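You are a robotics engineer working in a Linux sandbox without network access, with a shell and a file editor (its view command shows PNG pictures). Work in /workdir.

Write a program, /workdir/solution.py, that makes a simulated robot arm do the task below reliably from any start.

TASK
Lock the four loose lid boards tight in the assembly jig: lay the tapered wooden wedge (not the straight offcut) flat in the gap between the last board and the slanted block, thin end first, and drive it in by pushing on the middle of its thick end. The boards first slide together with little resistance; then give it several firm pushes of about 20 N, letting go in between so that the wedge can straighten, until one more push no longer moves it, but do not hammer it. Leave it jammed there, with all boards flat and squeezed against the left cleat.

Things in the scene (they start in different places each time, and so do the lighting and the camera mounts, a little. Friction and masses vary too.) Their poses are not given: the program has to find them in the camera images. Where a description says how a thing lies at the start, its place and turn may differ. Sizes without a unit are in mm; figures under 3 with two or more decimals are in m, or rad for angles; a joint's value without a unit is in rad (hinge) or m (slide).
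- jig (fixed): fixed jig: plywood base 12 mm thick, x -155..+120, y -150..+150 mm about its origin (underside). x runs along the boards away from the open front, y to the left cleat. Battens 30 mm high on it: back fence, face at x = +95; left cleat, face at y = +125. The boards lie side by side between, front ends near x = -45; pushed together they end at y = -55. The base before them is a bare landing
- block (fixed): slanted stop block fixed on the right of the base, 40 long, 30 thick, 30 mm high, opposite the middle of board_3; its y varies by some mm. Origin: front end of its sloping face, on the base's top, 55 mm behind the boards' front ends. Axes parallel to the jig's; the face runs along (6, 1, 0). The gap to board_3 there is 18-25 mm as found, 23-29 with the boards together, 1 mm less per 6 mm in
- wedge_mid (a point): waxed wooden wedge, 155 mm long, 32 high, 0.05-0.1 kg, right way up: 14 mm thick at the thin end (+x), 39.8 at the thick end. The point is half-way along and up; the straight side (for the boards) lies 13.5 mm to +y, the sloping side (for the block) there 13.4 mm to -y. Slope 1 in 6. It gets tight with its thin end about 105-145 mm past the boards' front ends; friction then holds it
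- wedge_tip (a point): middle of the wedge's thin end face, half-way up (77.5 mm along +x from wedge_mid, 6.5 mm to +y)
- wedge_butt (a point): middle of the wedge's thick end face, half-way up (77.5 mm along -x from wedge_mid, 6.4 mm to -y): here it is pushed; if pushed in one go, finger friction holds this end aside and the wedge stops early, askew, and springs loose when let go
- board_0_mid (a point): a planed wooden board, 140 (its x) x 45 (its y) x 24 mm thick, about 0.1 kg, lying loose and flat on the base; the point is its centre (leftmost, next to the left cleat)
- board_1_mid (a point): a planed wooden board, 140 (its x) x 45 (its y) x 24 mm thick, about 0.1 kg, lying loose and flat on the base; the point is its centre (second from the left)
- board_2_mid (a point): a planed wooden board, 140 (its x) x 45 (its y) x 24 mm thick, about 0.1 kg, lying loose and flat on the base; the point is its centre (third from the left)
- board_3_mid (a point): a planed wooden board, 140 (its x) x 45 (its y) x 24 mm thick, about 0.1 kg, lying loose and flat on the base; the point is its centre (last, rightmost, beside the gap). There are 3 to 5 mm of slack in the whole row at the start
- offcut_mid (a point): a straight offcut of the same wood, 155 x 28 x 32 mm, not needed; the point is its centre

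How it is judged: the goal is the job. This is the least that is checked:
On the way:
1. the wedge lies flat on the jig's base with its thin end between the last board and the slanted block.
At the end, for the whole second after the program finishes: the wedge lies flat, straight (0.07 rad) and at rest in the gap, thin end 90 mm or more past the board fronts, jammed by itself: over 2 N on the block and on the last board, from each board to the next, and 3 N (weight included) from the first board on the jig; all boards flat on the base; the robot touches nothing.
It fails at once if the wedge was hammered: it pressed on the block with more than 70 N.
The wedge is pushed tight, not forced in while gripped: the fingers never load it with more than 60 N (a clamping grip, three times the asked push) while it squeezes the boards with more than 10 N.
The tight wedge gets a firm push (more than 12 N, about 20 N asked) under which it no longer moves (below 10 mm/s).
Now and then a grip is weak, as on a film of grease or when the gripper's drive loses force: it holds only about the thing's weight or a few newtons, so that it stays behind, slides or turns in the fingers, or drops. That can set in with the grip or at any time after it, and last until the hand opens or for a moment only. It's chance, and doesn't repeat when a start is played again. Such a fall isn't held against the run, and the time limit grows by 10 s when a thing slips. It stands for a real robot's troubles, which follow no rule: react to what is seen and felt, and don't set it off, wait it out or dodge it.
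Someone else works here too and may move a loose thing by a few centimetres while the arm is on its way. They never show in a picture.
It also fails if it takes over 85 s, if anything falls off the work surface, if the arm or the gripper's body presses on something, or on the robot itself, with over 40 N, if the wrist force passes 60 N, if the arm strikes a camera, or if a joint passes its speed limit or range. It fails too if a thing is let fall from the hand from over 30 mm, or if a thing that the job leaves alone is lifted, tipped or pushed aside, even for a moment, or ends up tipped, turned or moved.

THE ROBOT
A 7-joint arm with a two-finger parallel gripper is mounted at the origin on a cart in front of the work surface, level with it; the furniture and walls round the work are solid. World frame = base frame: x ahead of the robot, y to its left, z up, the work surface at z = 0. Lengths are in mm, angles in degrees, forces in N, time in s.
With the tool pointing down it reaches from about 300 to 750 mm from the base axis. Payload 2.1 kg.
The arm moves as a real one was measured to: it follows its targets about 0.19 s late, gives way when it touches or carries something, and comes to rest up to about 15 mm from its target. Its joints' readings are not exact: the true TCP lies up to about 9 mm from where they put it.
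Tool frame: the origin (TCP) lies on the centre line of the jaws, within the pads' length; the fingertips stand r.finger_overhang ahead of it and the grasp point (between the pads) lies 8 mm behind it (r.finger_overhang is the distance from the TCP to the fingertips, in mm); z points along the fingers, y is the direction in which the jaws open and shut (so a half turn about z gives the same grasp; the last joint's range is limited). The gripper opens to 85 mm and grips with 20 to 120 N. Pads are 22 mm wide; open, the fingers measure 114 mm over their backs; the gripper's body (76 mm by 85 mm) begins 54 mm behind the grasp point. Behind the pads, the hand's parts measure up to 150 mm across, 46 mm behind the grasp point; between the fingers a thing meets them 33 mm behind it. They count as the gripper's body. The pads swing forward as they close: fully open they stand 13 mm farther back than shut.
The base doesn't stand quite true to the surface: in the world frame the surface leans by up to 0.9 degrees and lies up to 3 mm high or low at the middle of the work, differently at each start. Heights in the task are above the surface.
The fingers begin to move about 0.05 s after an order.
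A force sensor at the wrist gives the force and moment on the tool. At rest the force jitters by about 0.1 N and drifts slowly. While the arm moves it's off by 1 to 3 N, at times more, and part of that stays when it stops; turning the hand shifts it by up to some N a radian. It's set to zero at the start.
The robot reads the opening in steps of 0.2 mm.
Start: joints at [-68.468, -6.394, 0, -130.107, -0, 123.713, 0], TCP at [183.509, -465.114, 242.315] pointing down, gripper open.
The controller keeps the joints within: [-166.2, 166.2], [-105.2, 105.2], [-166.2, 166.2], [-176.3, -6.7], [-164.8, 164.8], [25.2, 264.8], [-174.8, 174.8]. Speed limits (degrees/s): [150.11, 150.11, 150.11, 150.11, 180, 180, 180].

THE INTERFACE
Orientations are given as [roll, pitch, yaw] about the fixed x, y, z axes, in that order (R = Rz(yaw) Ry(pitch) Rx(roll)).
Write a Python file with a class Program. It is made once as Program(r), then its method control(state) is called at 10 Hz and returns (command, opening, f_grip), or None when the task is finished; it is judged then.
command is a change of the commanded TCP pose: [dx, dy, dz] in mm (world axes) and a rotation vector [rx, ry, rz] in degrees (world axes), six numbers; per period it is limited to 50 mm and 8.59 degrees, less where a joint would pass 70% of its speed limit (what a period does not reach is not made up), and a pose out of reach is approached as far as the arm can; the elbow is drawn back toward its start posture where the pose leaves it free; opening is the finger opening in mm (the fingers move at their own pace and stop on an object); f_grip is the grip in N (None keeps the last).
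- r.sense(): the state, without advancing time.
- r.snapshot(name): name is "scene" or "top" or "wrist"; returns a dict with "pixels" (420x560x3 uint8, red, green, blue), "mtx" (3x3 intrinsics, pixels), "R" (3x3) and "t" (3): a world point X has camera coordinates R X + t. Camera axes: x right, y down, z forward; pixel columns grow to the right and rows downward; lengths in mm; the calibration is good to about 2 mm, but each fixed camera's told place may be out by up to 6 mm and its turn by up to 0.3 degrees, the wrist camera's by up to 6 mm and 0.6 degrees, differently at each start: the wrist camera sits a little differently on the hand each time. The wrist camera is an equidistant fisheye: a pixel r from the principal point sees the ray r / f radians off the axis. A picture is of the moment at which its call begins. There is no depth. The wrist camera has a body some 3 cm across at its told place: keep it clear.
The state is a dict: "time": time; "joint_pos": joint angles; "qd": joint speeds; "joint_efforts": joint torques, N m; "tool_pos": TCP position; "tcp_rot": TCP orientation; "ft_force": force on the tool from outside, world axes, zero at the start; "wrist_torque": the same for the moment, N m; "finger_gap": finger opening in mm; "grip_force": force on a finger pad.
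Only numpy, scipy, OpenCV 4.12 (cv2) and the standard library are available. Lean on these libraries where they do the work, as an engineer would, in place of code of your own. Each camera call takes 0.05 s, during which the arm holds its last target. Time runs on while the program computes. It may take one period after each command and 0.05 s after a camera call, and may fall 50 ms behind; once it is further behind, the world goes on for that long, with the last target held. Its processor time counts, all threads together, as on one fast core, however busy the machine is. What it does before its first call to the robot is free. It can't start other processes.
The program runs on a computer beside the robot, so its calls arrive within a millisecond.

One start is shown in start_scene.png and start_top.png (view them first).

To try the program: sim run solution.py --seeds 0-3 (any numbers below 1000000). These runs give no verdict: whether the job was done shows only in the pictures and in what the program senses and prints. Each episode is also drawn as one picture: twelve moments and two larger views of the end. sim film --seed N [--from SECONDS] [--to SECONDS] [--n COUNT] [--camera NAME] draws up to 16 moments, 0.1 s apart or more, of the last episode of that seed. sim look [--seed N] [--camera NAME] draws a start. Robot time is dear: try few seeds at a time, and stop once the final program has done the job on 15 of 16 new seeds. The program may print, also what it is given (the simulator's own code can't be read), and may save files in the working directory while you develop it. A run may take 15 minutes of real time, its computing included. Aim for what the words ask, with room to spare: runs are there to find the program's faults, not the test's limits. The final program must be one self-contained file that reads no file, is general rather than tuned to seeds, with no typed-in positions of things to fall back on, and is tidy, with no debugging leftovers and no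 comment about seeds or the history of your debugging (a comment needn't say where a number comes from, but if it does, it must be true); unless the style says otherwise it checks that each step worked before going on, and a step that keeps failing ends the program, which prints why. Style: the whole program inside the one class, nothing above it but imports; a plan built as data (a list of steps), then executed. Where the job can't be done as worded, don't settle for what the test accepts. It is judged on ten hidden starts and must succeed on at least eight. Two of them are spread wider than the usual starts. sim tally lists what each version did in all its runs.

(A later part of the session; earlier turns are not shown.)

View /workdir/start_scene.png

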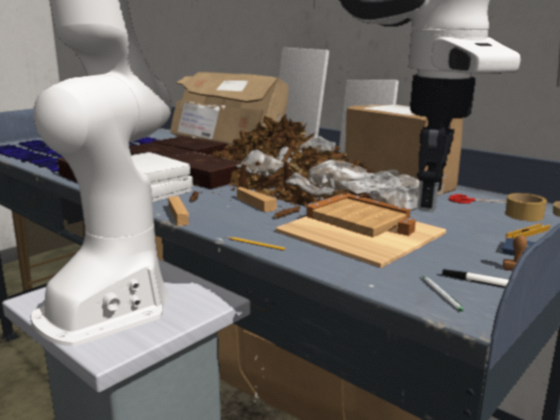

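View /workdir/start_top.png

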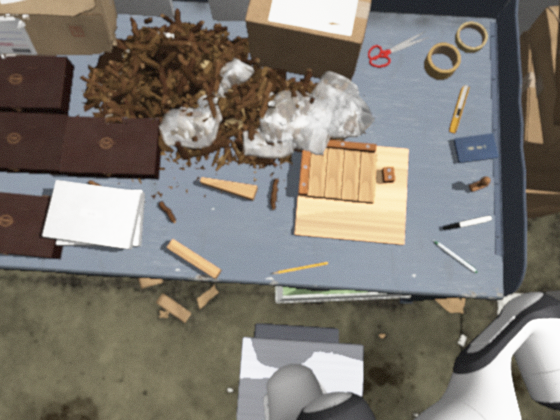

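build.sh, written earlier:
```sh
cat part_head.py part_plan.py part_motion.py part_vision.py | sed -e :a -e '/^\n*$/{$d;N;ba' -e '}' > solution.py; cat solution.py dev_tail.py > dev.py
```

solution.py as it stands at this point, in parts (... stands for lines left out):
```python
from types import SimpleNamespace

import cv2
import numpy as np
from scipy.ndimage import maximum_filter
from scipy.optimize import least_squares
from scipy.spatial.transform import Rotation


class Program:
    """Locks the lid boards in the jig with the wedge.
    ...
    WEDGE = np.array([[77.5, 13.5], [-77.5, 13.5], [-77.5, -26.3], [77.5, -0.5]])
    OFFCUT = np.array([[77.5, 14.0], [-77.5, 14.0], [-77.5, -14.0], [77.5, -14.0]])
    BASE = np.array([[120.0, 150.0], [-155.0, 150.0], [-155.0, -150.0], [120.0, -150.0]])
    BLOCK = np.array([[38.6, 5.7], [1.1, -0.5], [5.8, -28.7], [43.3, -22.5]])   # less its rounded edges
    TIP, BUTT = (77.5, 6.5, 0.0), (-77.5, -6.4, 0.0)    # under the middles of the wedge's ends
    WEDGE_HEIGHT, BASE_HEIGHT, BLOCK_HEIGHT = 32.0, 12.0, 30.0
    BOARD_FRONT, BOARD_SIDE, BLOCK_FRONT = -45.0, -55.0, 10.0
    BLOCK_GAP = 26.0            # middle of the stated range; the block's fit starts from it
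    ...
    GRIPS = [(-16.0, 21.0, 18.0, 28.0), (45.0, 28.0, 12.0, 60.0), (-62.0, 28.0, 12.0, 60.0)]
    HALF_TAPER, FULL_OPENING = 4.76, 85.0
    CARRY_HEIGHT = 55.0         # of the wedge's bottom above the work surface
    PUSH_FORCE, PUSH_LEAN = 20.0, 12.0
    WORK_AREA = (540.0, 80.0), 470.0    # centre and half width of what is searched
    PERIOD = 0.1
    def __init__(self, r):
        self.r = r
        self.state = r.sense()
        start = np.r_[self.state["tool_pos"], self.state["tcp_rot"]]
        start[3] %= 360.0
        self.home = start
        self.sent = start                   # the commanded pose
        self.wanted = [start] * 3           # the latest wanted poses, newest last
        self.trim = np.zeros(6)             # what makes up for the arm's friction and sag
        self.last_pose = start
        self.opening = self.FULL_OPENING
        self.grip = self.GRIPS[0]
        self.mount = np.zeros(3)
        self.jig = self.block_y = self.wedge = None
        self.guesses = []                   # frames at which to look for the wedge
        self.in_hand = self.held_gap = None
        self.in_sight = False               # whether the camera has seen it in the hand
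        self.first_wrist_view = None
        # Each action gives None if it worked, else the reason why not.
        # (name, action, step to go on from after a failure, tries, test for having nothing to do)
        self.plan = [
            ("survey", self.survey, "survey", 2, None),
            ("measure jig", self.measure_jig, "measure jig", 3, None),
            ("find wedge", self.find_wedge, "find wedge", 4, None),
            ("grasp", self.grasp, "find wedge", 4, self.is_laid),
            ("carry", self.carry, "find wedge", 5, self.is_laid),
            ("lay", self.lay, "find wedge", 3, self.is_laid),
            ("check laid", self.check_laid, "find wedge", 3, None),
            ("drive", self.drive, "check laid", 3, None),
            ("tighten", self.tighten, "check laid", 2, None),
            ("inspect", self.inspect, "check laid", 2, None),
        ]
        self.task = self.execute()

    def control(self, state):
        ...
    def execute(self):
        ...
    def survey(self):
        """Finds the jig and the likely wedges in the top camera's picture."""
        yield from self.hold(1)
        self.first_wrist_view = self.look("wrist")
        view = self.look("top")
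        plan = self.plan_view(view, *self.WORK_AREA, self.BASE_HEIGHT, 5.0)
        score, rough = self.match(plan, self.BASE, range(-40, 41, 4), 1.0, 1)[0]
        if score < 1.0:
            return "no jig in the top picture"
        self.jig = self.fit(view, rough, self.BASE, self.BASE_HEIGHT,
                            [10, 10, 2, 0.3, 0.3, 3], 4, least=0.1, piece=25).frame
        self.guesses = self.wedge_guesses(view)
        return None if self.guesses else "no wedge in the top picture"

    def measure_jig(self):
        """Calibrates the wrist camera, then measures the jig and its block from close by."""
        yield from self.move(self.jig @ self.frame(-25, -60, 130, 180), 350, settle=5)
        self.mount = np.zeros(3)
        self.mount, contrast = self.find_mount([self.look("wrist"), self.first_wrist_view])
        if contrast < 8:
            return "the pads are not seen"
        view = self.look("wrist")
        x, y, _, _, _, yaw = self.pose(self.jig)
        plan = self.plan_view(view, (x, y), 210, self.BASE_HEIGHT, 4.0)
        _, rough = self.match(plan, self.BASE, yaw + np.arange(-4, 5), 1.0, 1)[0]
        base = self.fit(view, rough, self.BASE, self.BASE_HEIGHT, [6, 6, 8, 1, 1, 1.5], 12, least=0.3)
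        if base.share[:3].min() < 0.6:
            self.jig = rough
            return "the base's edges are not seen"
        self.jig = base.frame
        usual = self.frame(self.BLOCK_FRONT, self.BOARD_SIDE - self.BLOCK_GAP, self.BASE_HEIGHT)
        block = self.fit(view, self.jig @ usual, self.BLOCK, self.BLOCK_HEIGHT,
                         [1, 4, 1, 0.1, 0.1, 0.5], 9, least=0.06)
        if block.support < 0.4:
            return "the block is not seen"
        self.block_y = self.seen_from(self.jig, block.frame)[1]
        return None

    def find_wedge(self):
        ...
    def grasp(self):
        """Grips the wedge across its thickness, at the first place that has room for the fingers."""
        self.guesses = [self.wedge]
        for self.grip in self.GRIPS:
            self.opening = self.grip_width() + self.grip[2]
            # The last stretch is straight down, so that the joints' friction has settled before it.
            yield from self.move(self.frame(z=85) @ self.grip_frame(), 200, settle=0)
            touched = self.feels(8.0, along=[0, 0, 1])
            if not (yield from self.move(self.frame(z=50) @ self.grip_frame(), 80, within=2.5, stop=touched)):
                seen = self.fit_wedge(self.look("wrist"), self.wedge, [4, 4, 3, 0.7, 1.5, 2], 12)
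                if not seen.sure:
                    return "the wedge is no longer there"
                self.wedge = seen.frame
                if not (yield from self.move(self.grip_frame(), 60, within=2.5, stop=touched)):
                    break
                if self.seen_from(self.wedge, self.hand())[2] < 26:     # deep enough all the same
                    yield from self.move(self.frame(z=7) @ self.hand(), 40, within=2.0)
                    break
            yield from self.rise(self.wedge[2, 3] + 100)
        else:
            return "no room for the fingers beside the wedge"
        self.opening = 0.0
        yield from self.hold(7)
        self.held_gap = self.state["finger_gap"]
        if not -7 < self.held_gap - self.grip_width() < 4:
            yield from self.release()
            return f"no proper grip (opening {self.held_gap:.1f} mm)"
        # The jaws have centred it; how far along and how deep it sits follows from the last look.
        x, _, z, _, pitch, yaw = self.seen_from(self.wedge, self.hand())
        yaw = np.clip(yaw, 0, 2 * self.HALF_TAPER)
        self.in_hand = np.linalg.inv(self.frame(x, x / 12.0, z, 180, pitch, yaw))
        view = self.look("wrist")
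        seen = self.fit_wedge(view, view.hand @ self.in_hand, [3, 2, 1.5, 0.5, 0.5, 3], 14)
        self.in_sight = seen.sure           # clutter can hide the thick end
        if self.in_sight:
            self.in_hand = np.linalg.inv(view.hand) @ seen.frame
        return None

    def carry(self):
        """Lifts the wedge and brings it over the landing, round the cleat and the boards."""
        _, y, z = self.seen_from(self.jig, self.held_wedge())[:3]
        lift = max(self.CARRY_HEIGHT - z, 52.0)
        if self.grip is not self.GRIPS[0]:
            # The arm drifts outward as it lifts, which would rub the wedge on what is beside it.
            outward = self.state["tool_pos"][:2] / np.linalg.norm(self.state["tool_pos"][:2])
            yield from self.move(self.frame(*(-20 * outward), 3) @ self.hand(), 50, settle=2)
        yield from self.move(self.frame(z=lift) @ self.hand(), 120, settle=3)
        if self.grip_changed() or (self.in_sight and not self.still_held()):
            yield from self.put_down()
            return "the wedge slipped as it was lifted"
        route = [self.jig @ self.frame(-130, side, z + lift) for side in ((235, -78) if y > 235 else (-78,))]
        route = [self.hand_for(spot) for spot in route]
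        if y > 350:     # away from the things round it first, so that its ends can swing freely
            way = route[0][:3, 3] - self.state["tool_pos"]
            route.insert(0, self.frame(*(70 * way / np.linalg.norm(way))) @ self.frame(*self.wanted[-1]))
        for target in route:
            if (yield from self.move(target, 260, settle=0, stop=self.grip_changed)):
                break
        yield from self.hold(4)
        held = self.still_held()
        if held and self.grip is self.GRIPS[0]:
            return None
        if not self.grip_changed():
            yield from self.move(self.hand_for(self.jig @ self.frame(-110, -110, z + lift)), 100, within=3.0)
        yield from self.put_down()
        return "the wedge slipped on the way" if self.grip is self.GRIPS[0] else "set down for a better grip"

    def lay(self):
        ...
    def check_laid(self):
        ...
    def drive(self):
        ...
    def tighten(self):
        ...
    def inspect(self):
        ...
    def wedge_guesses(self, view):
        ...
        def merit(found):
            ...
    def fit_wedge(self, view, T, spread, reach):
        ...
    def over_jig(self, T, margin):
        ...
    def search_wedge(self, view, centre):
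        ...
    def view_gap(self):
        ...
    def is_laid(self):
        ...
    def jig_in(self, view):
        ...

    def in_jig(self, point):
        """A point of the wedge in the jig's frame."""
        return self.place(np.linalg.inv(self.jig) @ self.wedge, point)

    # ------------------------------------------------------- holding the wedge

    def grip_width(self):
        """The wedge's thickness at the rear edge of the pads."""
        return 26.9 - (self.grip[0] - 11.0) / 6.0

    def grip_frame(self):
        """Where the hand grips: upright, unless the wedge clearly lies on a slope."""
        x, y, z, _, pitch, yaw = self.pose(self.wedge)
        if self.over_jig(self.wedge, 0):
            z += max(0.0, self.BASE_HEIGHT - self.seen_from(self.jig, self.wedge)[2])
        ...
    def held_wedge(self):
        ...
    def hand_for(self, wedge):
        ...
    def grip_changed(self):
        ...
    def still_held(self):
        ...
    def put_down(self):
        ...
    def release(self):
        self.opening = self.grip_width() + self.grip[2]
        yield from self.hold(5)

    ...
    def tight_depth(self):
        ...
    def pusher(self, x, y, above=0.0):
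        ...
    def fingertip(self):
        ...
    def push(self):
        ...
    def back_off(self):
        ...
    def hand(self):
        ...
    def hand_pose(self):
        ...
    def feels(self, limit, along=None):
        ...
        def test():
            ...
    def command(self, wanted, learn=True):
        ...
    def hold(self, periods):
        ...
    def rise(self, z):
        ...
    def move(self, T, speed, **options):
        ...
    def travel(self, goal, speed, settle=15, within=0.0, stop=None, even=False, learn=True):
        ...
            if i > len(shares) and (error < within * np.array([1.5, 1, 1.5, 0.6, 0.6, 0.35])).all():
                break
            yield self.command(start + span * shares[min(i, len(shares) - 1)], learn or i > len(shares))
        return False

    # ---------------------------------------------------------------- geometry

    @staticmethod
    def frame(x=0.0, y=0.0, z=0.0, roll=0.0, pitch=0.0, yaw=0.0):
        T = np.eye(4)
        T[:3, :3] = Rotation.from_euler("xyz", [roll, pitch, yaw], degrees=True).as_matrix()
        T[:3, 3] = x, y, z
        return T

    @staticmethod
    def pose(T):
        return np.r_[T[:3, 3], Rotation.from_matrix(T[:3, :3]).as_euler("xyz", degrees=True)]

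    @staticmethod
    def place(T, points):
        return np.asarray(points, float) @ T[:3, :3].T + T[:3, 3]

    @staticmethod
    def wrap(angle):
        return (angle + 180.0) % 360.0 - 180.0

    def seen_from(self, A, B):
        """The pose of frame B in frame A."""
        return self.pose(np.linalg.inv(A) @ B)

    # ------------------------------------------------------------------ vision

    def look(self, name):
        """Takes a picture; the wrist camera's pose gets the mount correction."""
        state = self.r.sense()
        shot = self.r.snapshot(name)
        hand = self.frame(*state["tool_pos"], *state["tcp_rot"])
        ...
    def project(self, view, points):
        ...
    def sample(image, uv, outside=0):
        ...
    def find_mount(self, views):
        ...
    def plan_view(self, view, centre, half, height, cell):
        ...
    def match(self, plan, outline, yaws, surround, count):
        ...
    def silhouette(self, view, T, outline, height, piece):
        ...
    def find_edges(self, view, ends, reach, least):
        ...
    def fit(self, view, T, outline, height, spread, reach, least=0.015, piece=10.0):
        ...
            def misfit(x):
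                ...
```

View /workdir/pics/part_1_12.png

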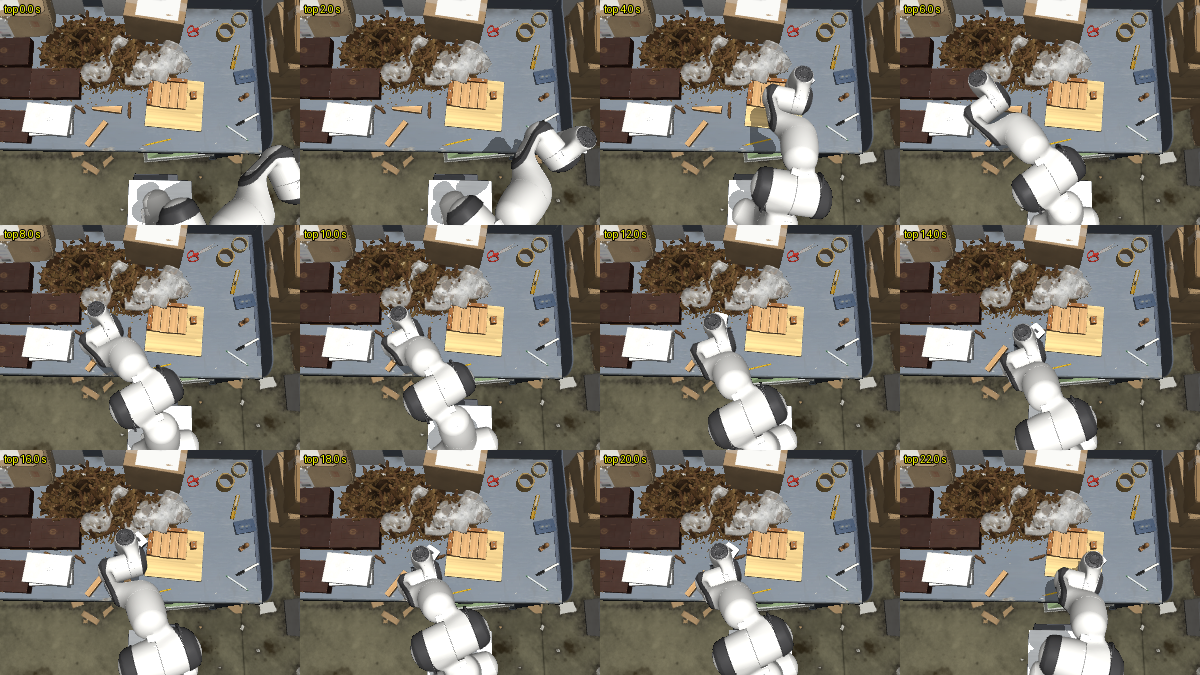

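```bash
cd /workdir && sim film --seed 12 --from 11.5 --to 21 --n 16 --camera wrist; for s in 100 108 109 110; do sim film --seed $s --from 0 --to 80 --n 2 --camera top; done; python3 -c "
import cv2,glob
for f in sorted(glob.glob('pics/part_*')): print(f,cv2.imread(f).shape)"
```

```text
picture: /workdir/pics/part_2_12.png
picture: /workdir/pics/part_3_100.png
picture: /workdir/pics/part_4_108.png
picture: /workdir/pics/part_5_109.png
picture: /workdir/pics/part_6_110.png
pics/part_0_100.png (900, 1200, 3)
pics/part_1_12.png (675, 1200, 3)
pics/part_2_12.png (900, 1200, 3)
pics/part_3_100.png (450, 1200, 3)
pics/part_4_108.png (450, 1200, 3)
pics/part_5_109.png (450, 1200, 3)
pics/part_6_110.png (450, 1200, 3)
```

View /workdir/pics/part_2_12.png

```bash
cd /workdir && python3 -c "
import cv2,numpy as np
rows=[]
for f in ['3_100','4_108','5_109','6_110']:
    a=cv2.imread(f'pics/part_{f}.png'); s,e=a[:,:600],a[:,600:]
    d=np.clip(cv2.absdiff(s,e).astype(int)*3,0,255).astype(np.uint8)
    rows.append(np.hstack([cv2.resize(x[130:330,100:400],None,fx=1.8,fy=1.8) for x in (s,e,d)]))
cv2.imwrite('m.png',np.vstack(rows))"
```

View /workdir/m.png

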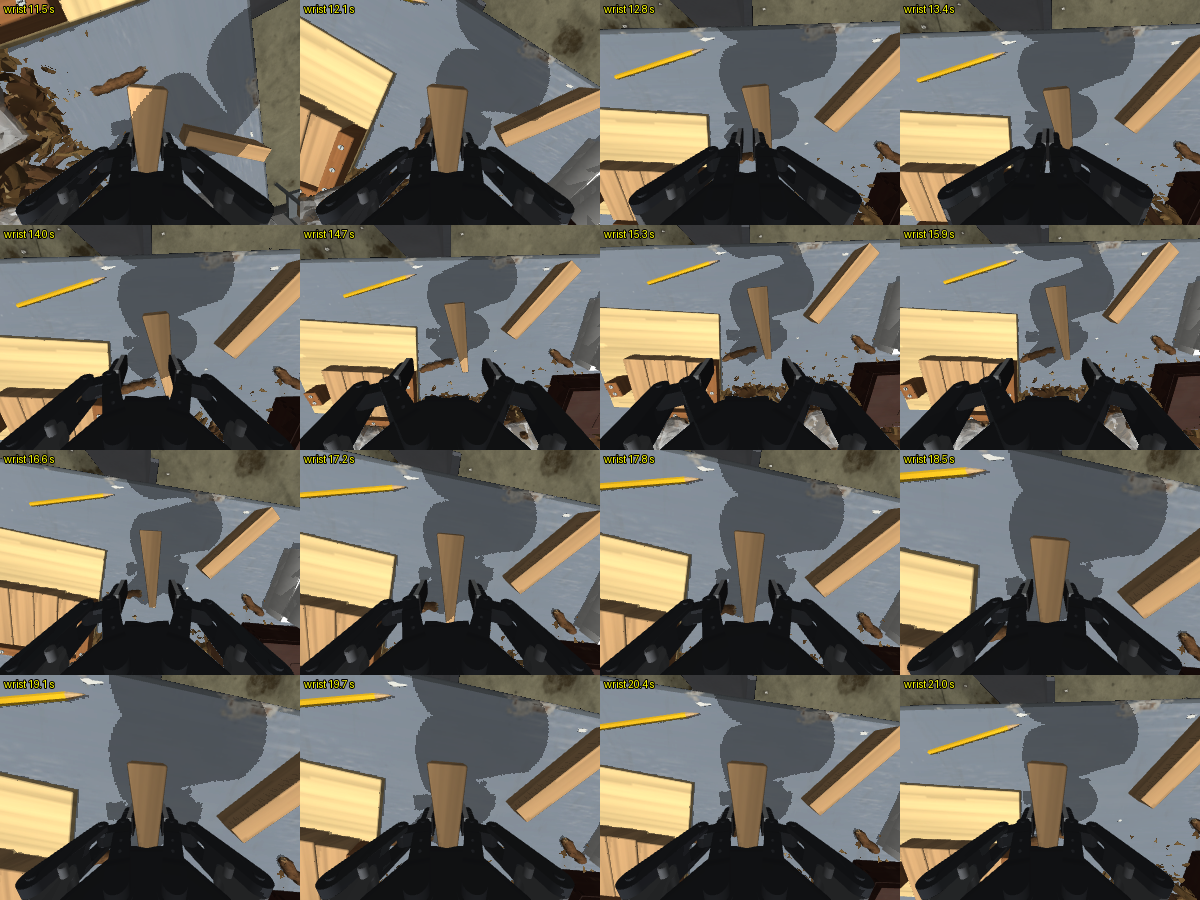

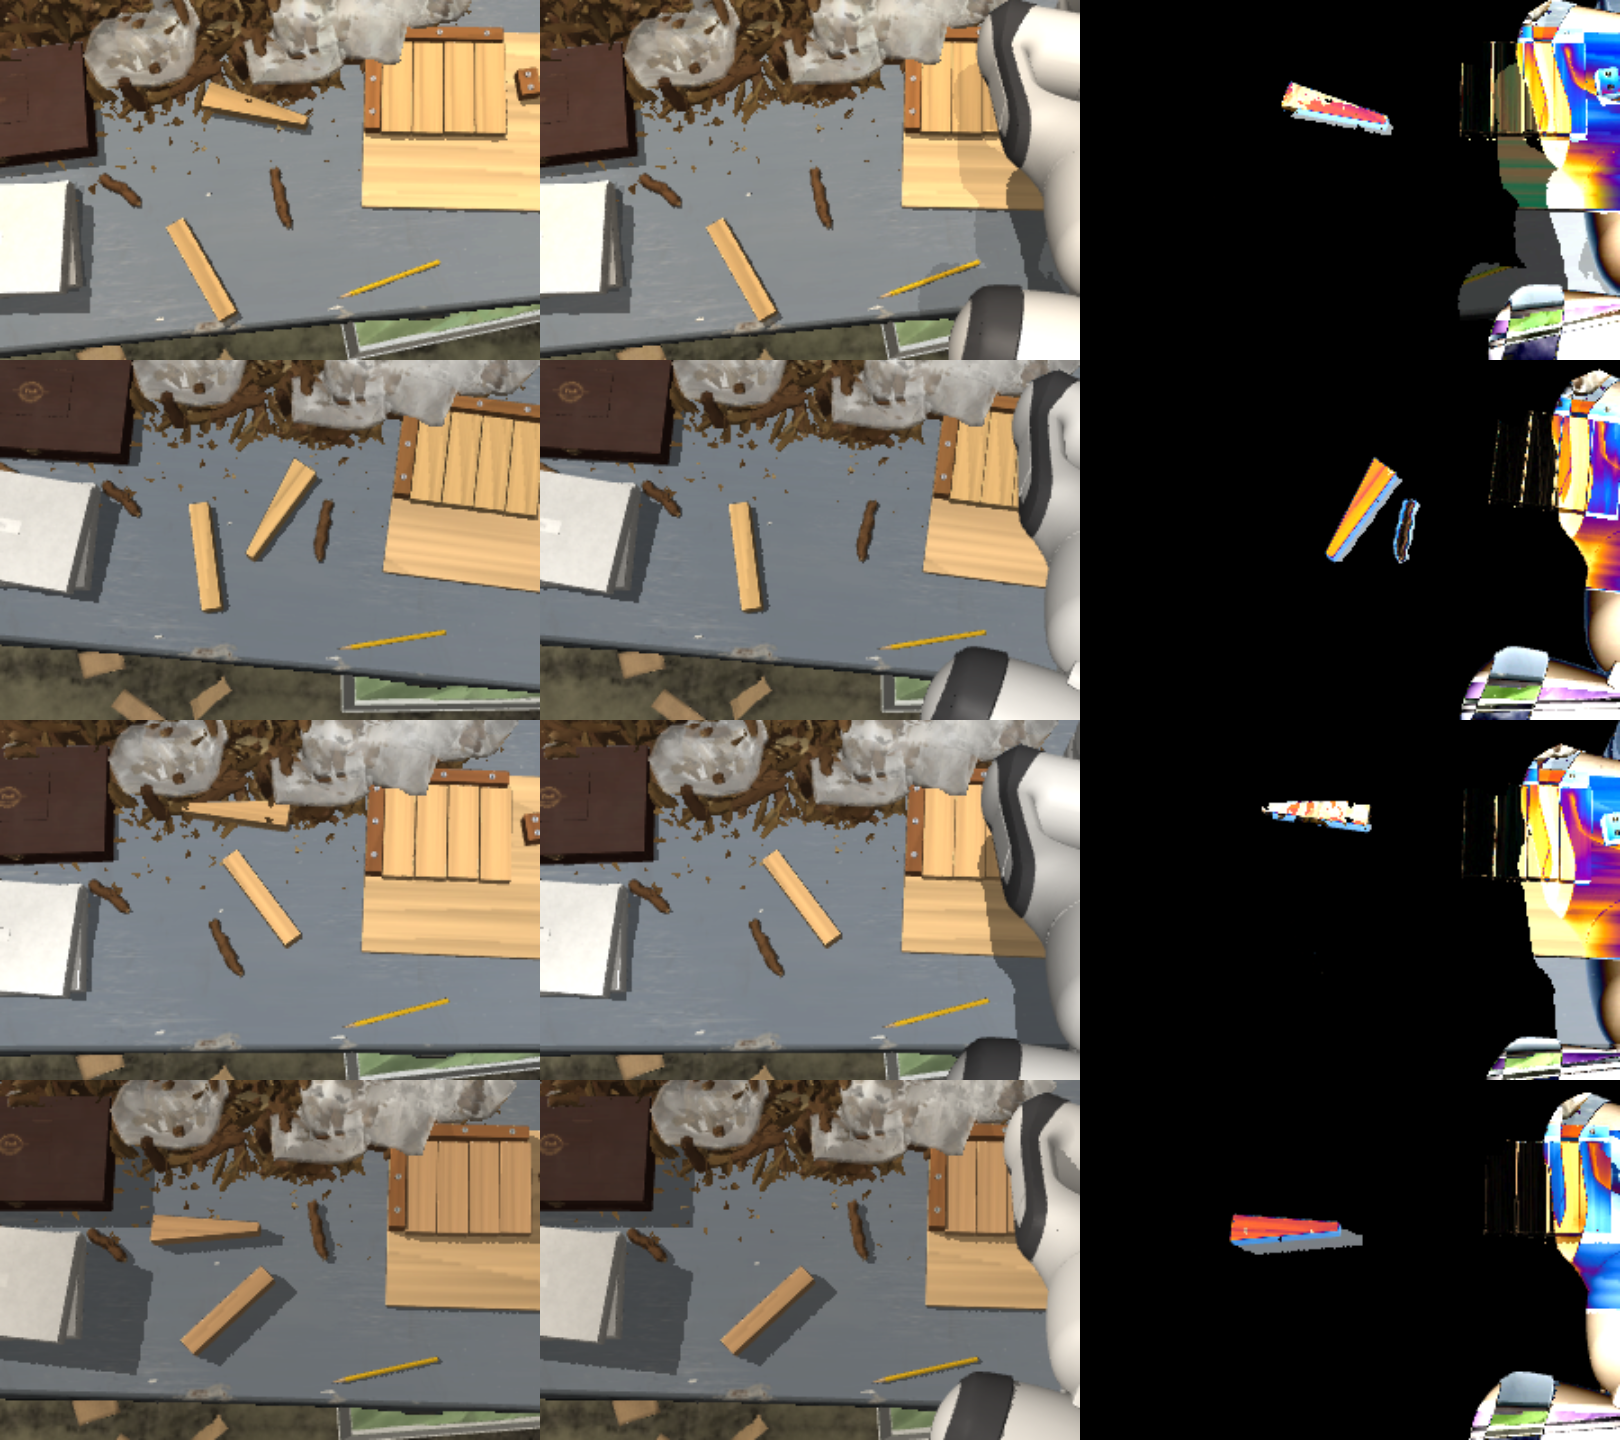

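```bash
cd /workdir && sim film --seed 108 --from 4 --to 15 --n 16 --camera wrist; ls -t d | head -30
```

View /workdir/pics/part_7_108.png

```text
picture: /workdir/pics/part_7_108.png
run_1799226312.0057.pkl
run_1799226254.5085.pkl
run_1799226197.8224.pkl
run_1799226081.6073.pkl
run_1799225960.4953.pkl
run_1799224956.7883.pkl
run_1799224956.7836.pkl
run_1799224956.7878.pkl
run_1799224905.7210.pkl
run_1799224737.1226.pkl
run_1799224747.8323.pkl
run_1799224737.1523.pkl
run_1799224735.6649.pkl
run_1799224698.0436.pkl
run_1799224698.1606.pkl
run_1799224698.1600.pkl
run_1799224698.1816.pkl
run_1799224600.1609.pkl
run_1799224259.0803.pkl
run_1799224220.8098.pkl
run_1799224179.9010.pkl
run_1799224134.4528.pkl
run_1799223966.61.pkl
run_1799223966.60.pkl
run_1799223969.54.pkl
run_1799223968.99.pkl
run_1799223931.75.pkl
run_1799223931.52.pkl
run_1799223931.69.pkl
run_1799223821.28.pkl
```

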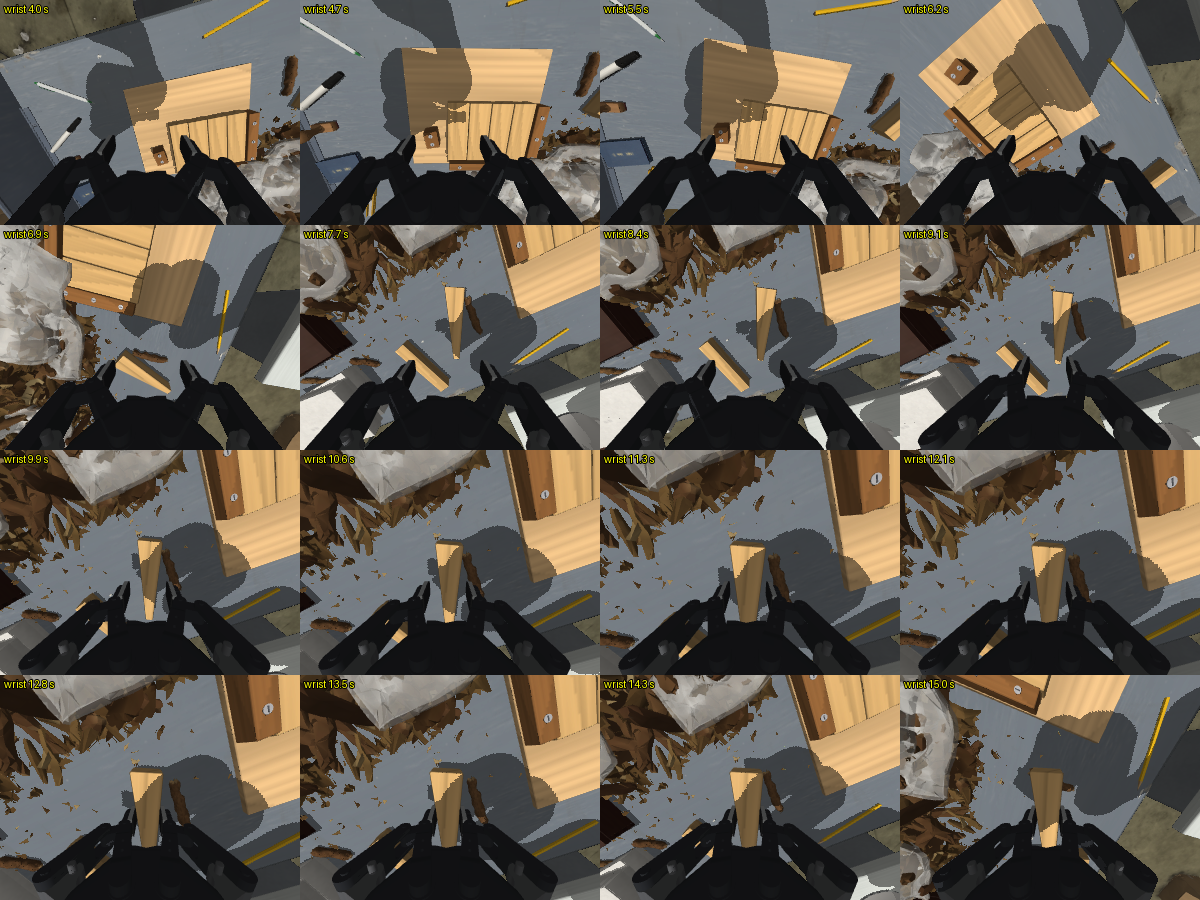

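```bash
cd /workdir && cat dev_tail.py vw.py tl.py; python3 - <<'E'
import pickle,glob,numpy as np
np.set_printoptions(precision=1,suppress=True,linewidth=200)
for f in sorted(glob.glob('d/run_*.pkl'))[-17:]:
    L=pickle.load(open(f,'rb'))
    T=[t for t in L['ticks'] if t[3]=='carry']
    if not T: continue
    P=np.array([t[0]['tool_pos'] for t in T[:16]]); o=P[0,:2]/np.linalg.norm(P[0,:2]); D=P-P[0]
    print(f[11:],P[0],' '.join(f"{d[:2]@o:.0f},{d[:2]@[-o[1],o[0]]:.0f},{d[2]:.0f}" for d in D[1:12]))
E
```

```text


import pickle as _pk, time as _tm
class Dev(Program):
    def __init__(s, r):
        s.L=dict(ticks=[],shots=[],fits=[],steps=[]); s.cur=''
        super().__init__(r)
        def wrap(n,f):
            def g():
                s.cur=n; s.L['steps'].append((s.state['time'],n))
                return (yield from f())
            return g
        s.plan=[(n,wrap(n,f),*b) for n,f,*b in s.plan]
        s.fn=f'/workdir/d/run_{_tm.time():.4f}.pkl'; s.saved=0; s.pushes=[]
        np.set_printoptions(precision=1,suppress=True,linewidth=200)
    def look(s,name):
        r=s.r
        class W:
            finger_overhang=r.finger_overhang
            def sense(_): _.st=r.sense(); return _.st
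            def snapshot(_,n):
                c=r.snapshot(n); s.L['shots'].append((n,_.st,c,s.mount.copy(),s.cur)); return c
        s.r=W(); v=super().look(name); s.r=r; v.idx=len(s.L['shots'])-1
        return v
    def fit(s,view,T,outline,height,spread,reach,**k):
        f=super().fit(view,T,outline,height,spread,reach,**k)
        s.L['fits'].append((view.idx,'BASE' if outline is s.BASE else 'BLOCK' if outline is s.BLOCK else 'WEDGE',height,T,spread,reach,k,vars(f),s.jig))
        return f
    def push(s):
        n=len(s.L['ticks']);z=s.state['ft_force'].copy()
        p=yield from super().push()
        F=np.array([z-t[0]['ft_force'] for t in s.L['ticks'][n:]])@s.jig[:3,:3]
        s.pushes.append(f"{p and round(p,2)}/{F[:,0].max():.0f}N/{F[-1,1]:.0f},{F[-1,2]:.0f}")
        return p
    def control(s,st):
        out=super().control(st)
        s.L['ticks'].append((st,s.wanted[-1],s.trim.copy(),s.cur,s.jig,s.opening))
        if out is None or (st['time']>80 and not s.saved):
            s.saved=1; _pk.dump(s.L,open(s.fn,'wb'))
            print(s.fn[11:],'mount',s.mount,'block',s.block_y and round(s.block_y,1),' '.join(f'{n[:5]}@{t:.0f}' for t,n in s.L['steps']))
            print('pushes',*s.pushes)
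            if s.wedge is not None: print('final',s.seen_from(s.jig,s.wedge),'butt',s.in_jig([-77.5,-6.4,0]))
        return out
Program=Dev
import sys
from off1 import *
np.set_printoptions(precision=1,suppress=True,linewidth=200)
def load(f):
    f=sorted(glob.glob('d/run*'))[int(f)] if len(f)<4 else glob.glob(f'd/run*{f}*')[0]
    return pickle.load(open(f,'rb'))
def render(L,i,pr=True):
    n,st,c,m,cur=L['shots'][i];P.mount=m;v=view(st,c,n);im=c['pixels'][...,::-1].copy()
    for idx,nm,h,T,sp,re,k,f,J in L['fits']:
        if idx==i:
            ok=f['support']>.64
            draw(im,v,f['frame'],getattr(P,nm),h,(0,255,0) if ok else (0,0,255))
            if pr and J is not None:print(i,f"{st['time']:.1f}",cur,nm,P.seen_from(J,f['frame']),'d',P.seen_from(T,f['frame']),f['share'],f['seen'],round(f['support'],2))
    cv2.putText(im,f"{i} {cur} {st['time']:.1f}",(5,410),0,.6,(255,255,255),1)
    return im
def sheet(ims,n=4):
    ims=ims+[ims[0]*0]*(-len(ims)%n)
    cv2.imwrite('m.png',np.vstack([np.hstack(ims[i:i+n]) for i in range(0,len(ims),n)]))
if __name__=='__main__':
    ims=[]
    for f in sys.argv[1].split(','):
        L=load(f);sel=sys.argv[2].split(',') if len(sys.argv)>2 else None
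        for i,s in enumerate(L['shots']):
            if (sel is None and i>2) or (sel and (s[4][:4] in sel or str(i) in sel)): ims.append(render(L,i))
    sheet(ims)
import sys
from off1 import *
np.set_printoptions(precision=1,suppress=True,linewidth=200)
f=sys.argv[1];f=sorted(glob.glob('d/run*'))[int(f)] if len(f)<4 else glob.glob(f'd/run*{f}*')[0]
L=pickle.load(open(f,'rb'));a,b=map(float,sys.argv[2:4]);k=int(sys.argv[4]) if len(sys.argv)>4 else 1
for st,w,tr,cur,J,op in L['ticks'][::k]:
    if a<=st['time']<=b:
        H=P.frame(*st['tool_pos'],*st['tcp_rot']);e=np.r_[st['tool_pos'],st['tcp_rot']]-w;e[3:]=P.wrap(e[3:])
        print(f"{st['time']:.1f} {cur[:5]}",P.seen_from(J,H)[:3],'e',e,'tr',tr,'F',st['ft_force']@J[:3,:3],round(st['finger_gap'],1),round(st['grip_force']))
24698.0436.pkl [618.3 193.2  13.2] -0,-0,-0 0,-0,0 1,-0,2 4,-0,8 7,-1,18 8,-1,30 8,-1,42 8,-1,51 7,-1,55 4,-2,55 2,-2,54
24698.1600.pkl [471.8 331.5  13.5] 0,0,0 0,0,0 2,1,2 5,1,7 7,1,16 8,0,28 8,0,40 9,0,49 8,0,53 6,0,54 4,-1,52
24698.1606.pkl [395.6 281.4  11.1] 0,-0,0 1,-0,0 2,0,2 4,0,7 6,-0,16 7,-0,27 8,-1,39 9,-0,48 8,0,52 5,0,53 3,-1,52
24698.1816.pkl [458.5 190.3  15.7] 0,-0,-0 1,0,0 2,0,2 5,-0,7 8,-1,16 9,-1,27 9,-1,39 9,-1,48 9,-1,52 7,-1,53 4,-3,52
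24735.6649.pkl [448.8 270.7  16.5] 0,-0,0 1,-0,0 2,-0,2 5,-0,7 7,-0,16 8,-0,27 9,-0,39 9,-0,48 8,-0,53 6,-0,54 4,-1,53
24737.1226.pkl [502.7 235.6  18.3] 0,-0,0 1,0,0 3,0,2 7,0,8 9,-0,16 10,-0,27 11,-1,39 11,-0,48 10,-0,52 8,-1,53 5,-1,52
24737.1523.pkl [564.5 260.1  17.6] 0,-0,0 0,-0,0 2,0,2 5,0,8 8,0,17 9,-0,28 9,-0,40 9,-0,49 8,-0,53 6,-1,54 4,-2,52
24747.8323.pkl [523.9 176.6  13.9] 0,0,0 0,0,0 1,1,2 4,1,8 7,1,17 8,0,28 8,0,40 9,0,49 8,0,54 5,-1,54 3,-1,53
24905.7210.pkl [619.4 196.   14.2] 0,-0,0 0,-0,0 1,-0,2 4,-0,7 7,-0,17 9,-1,29 9,-1,41 9,-1,49 7,-1,53 4,-1,54 2,-1,52
24956.7836.pkl [515.1 168.3  30.8] -0,-0,-0 0,-0,0 1,-0,3 1,-1,10 1,-1,21 2,-2,34 2,-2,46 2,-2,54 2,-1,57 1,0,57 0,0,57
24956.7878.pkl [541.5 295.6  18.5] 0,-0,0 0,0,0 1,0,2 4,1,7 7,1,17 8,1,28 8,1,40 8,0,49 7,0,53 4,-0,53 2,-1,52
24956.7883.pkl [635.5 227.5  17. ] 0,-0,0 0,0,0 2,0,2 5,0,8 8,0,18 9,0,30 10,0,43 9,0,52 8,-0,56 6,-0,56 4,-1,55
26081.6073.pkl [628.4 364.4  26.4] -0,-0,-0 0,-0,0 1,-1,2 2,-2,7 3,-3,15 4,-4,25 5,-3,35 4,-3,41 4,-3,45 4,-3,46 4,-3,46
26197.8224.pkl [628.5 364.4  26.5] -0,-0,-0 -0,-0,-0 -0,-0,-0 -1,-0,-0 -3,-0,-0 -8,-0,0 -13,-0,0 -17,-0,0 -19,-1,2 -19,-1,6 -16,-1,15
26254.5085.pkl [507.9 230.   19.4] 0,-0,0 0,0,0 2,0,2 5,-0,7 8,-0,16 9,-1,27 9,-1,39 9,-0,48 8,-0,52 6,-0,53 4,-1,52
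26312.0057.pkl [608.5 178.4  16.7] 0,0,0 0,0,0 1,0,2 4,1,8 7,1,18 8,1,30 9,1,42 8,1,51 7,0,55 4,0,56 1,-0,54
```

```bash
cd /workdir && cat off1.py | head -30; cat > cr.py <<'E'
from vw import *
def pts(g):
    along,_,spare,_=g
    half=(26.9-(along-11)/6+spare)/2
    out=half+np.arange(-2,15,2.)
    x,y=np.meshgrid(along+np.arange(-14,15,2.),along/12+np.r_[-out,out])
    return np.dstack([x,y,np.full_like(x,12.)])
ims=[]
for f in sorted(glob.glob('d/run_*.pkl')):
    L=pickle.load(open(f,'rb'))
    F=[q for q in L['fits'] if q[1]=='WEDGE' and L['shots'][q[0]][4]=='find wedge']
    G=[q for q in L['fits'] if q[1]=='WEDGE' and L['shots'][q[0]][4]=='grasp']
    if not F or not G: continue
    i=max(q[0] for q in F if q[0]<G[0][0]); W=G[0][3]
    n,st,c,m,cur=L['shots'][i];P.mount=m;v=view(st,c,n);im=cv2.resize(c['pixels'][...,::-1],None,fx=2,fy=2)
    r=[]
    for g in P.GRIPS:
        uv=P.project(v,P.place(W,pts(g))); b=P.sample(v.tone,uv)[...,0]>0.15; r.append(b.mean())
        for u,k in zip(uv.reshape(-1,2),b.ravel()): cv2.circle(im,tuple(int(a) for a in u*2+.5),0,(0,0,255) if k else (0,255,0))
    cx,cy=(P.project(v,W[:3,3])*2).astype(int)
    im=cv2.getRectSubPix(im,(200,280),(int(cx),int(cy)))
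    cv2.putText(im,' '.join(f'{a:.2f}' for a in r),(2,14),0,.5,(255,255,255),1);cv2.putText(im,f[11:-4],(2,274),0,.5,(255,255,255),1); ims.append(im)
sheet(ims,8)
E
python3 cr.py
```

View /workdir/m.png

```text
import pickle,glob,numpy as np,cv2,time
np.set_printoptions(precision=2,suppress=True,linewidth=200)
cv2.setNumThreads(1)
exec(open('solution.py').read())
class R:
    finger_overhang=11.
    def sense(s):return s.st
    def snapshot(s,n):return s.c
P=Program.__new__(Program);P.r=R();P.mount=np.zeros(3)
def view(st,c,n):
    P.r.st=st;P.r.c=c;return P.look(n)
def draw(im,v,T,o,h,col,k=1):
    pc,_=P.silhouette(v,T,o,h,10);uv=P.project(v,P.place(T,pc))
    for a,b in uv: cv2.line(im,np.int32(((a+.5)*k-.5)*16),np.int32((((a+b)/2+.5)*k-.5)*16),col,1,cv2.LINE_AA,4)
if __name__=='__main__':
  D=[pickle.load(open(f,'rb')) for f in sorted(glob.glob('d/p0*'))]
  M=[];ims=[]
  for d in D:
    P.mount=np.zeros(3);t=time.time()
    m,c=P.find_mount(view(d['st'],d['wrist'],'wrist'),d['st']['finger_gap']);M.append(m);t1=time.time()
    v=view(d['st'],d['top'],'top')
    s,J=P.match(P.plan_view(v,(520,0),450,12,5.),P.BASE,range(-40,41,4),1,1)[0]
    f=P.fit(v,J,P.BASE,12,[10,10,2,.3,.3,3],4,.1,25);t2=time.time()
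    pl=P.plan_view(v,(520,150),400,24,3.)
    W=P.match(pl,P.WEDGE,range(0,360,4),1,3);t3=time.time()
    O=P.match(pl,P.OFFCUT,range(0,180,4),1,3)
    print(m,round(c,1),'jig',round(s,2),P.pose(f.frame)[[0,1,5]],round(f.support,2),[round(float(w[0]),2) for w in W],[round(float(w[0]),2) for w in O],np.array([t1-t,t2-t1,t3-t2]))
    im=cv2.resize(d['top']['pixels'][...,::-1],None,fx=1.5,fy=1.5)
    draw(im,v,f.frame,P.BASE,12,(0,0,255),1.5);draw(im,v,W[0][1],P.WEDGE,32,(255,0,0),1.5);ims.append(im[170:430,210:690])
  print(np.mean(M,0),np.std(M,0),np.linalg.norm(M,axis=1))
```

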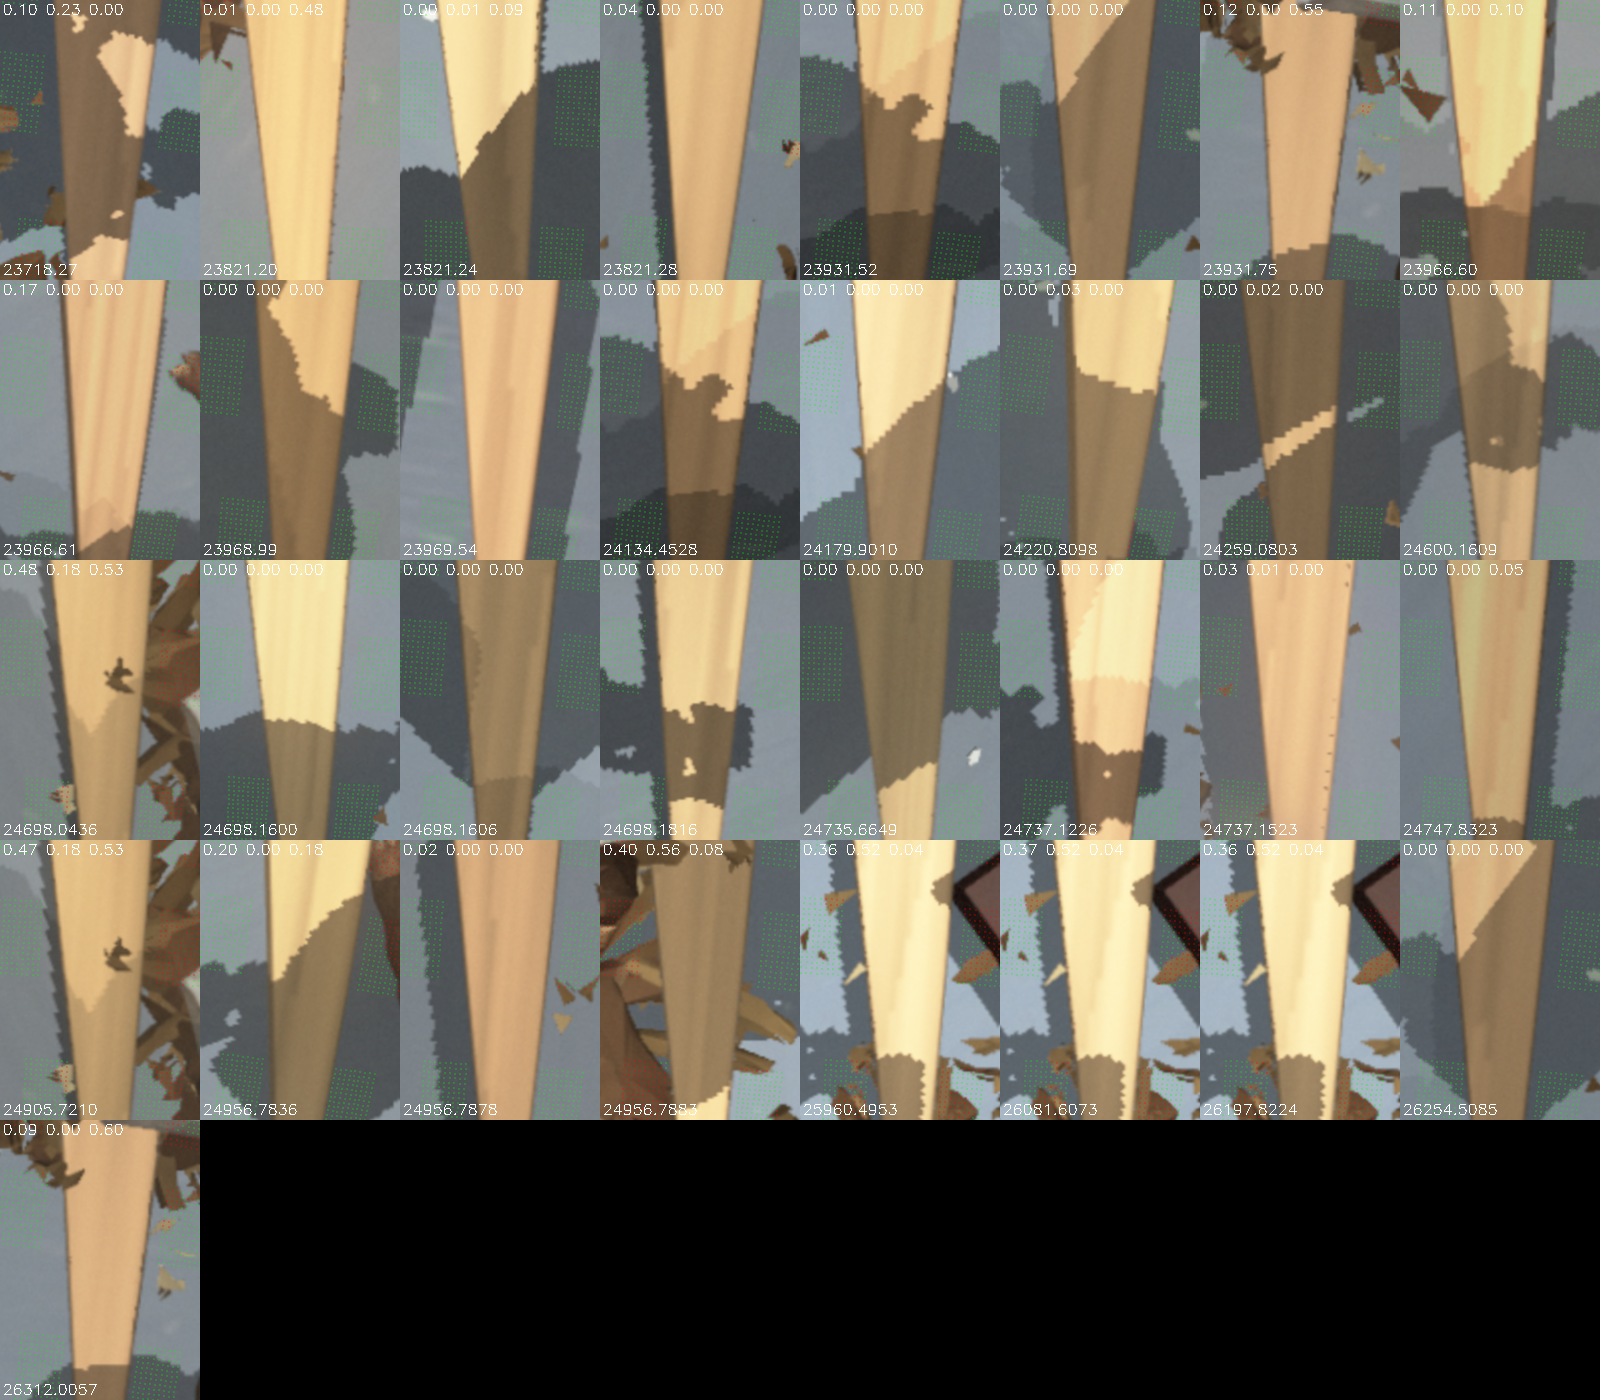

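```bash
cd /workdir && python3 - <<'E'
from ed import F
h=F('part_head.py'); h.rep("from scipy.ndimage import maximum_filter","from scipy.ndimage import binary_opening, maximum_filter")
p=F('part_plan.py')
p.rep('''        for self.grip in self.GRIPS:
            self.opening = self.grip_width() + self.grip[2]
''','''        view = self.look("wrist")
        for self.grip in sorted(self.GRIPS, key=lambda grip: self.is_crowded(view, grip)):
            self.opening = self.grip_width(self.grip) + self.grip[2]
''')
p.rep("self.held_gap - self.grip_width() < 4","self.held_gap - self.grip_width(self.grip) < 4")
p.rep('''        self.opening = self.grip_width() + self.grip[2]
        yield from self.hold(5)''','''        self.opening = self.grip_width(self.grip) + self.grip[2]
        yield from self.hold(5)''')
p.rep('''    def grip_width(self):
        """The wedge's thickness at the rear edge of the pads."""
        return 26.9 - (self.grip[0] - 11.0) / 6.0
''','''    @staticmethod
    def grip_width(grip):
        """The wedge's thickness at the rear edge of the pads."""
        return 26.9 - (grip[0] - 11.0) / 6.0

    def is_crowded(self, view, grip):
        """Whether something brown and bigger than a crumb lies where a finger would come down."""
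        if self.over_jig(self.wedge, 30):       # the plywood is brown all over
            return False
        face = (self.grip_width(grip) + grip[2]) / 2
        x, out = np.meshgrid(grip[0] + np.arange(-26, 27, 2.0), face + np.arange(-2, 27, 2.0))
        for side in (-1, 1):
            points = np.dstack([x, grip[0] / 12.0 + side * out, np.full_like(x, 12.0)])
            brown = self.sample(view.tone, self.project(view, self.place(self.wedge, points)))[..., 0] > 0.15
            if binary_opening(brown, np.ones((5, 5)))[:9, 6:-6].mean() > 0.08:
                return True
        return False
''')
p.rep('''        if self.grip is not self.GRIPS[0]:
            # The arm drifts outward as it lifts, which would rub the wedge on what is beside it.
            outward = self.state["tool_pos"][:2] / np.linalg.norm(self.state["tool_pos"][:2])
            yield from self.move(self.frame(*(-20 * outward), 3) @ self.hand(), 50, settle=2)
''','''        # The arm drifts outward as it lifts, which would rub the wedge on what is beside it.
        self.trim[:2] -= 9.0 * self.state["tool_pos"][:2] / np.linalg.norm(self.state["tool_pos"][:2])
''')
p.rep("self.move(target, 260, settle=0","self.move(target, 210, settle=0")
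E
cat ed.py; sh build.sh; grep -n "grip_width\|trim\[:2\]\|210" solution.py
cat > cr2.py <<'E'
from vw import *
for f in sorted(glob.glob('d/run_*.pkl')):
    L=pickle.load(open(f,'rb'))
    F=[q for q in L['fits'] if q[1]=='WEDGE' and L['shots'][q[0]][4]=='find wedge']
    G=[q for q in L['fits'] if q[1]=='WEDGE' and L['shots'][q[0]][4]=='grasp']
    if not F or not G: continue
    i=max(q[0] for q in F if q[0]<G[0][0]); P.wedge=G[0][3]; P.jig=G[0][-1]
    n,st,c,m,cur=L['shots'][i];P.mount=m;v=view(st,c,n)
    r=[int(P.is_crowded(v,g)) for g in P.GRIPS]
    if any(r): print(f[11:],r)
E
python3 cr2.py
```

```text
class F:
    def __init__(s,f): s.f=f; s.s=open(f).read()
    def rep(s,a,b):
        assert s.s.count(a)==1,(s.s.count(a),a)
        s.s=s.s.replace(a,b); open(s.f,'w').write(s.s)
    def between(s,a,b,new):
        i=s.s.index(a);j=s.s.index(b,i);s.s=s.s[:i]+new+s.s[j:]; open(s.f,'w').write(s.s)
118:        plan = self.plan_view(view, (x, y), 210, self.BASE_HEIGHT, 4.0)
159:            self.opening = self.grip_width(self.grip) + self.grip[2]
179:        if not -7 < self.held_gap - self.grip_width(self.grip) < 4:
198:        self.trim[:2] -= 9.0 * self.state["tool_pos"][:2] / np.linalg.norm(self.state["tool_pos"][:2])
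209:            if (yield from self.move(target, 210, settle=0, stop=self.grip_changed)):
378:    def grip_width(grip):
386:        face = (self.grip_width(grip) + grip[2]) / 2
440:        self.opening = self.grip_width(self.grip) + self.grip[2]
23718.27.pkl [1, 1, 0]
23821.20.pkl [0, 0, 1]
23821.24.pkl [0, 0, 1]
23931.75.pkl [0, 0, 1]
23966.60.pkl [0, 0, 1]
23966.61.pkl [1, 0, 0]
24698.0436.pkl [1, 1, 1]
24905.7210.pkl [1, 1, 1]
24956.7836.pkl [1, 0, 1]
24956.7883.pkl [1, 1, 1]
25960.4953.pkl [1, 1, 0]
26081.6073.pkl [1, 1, 0]
26197.8224.pkl [1, 1, 0]
26312.0057.pkl [0, 0, 1]
```

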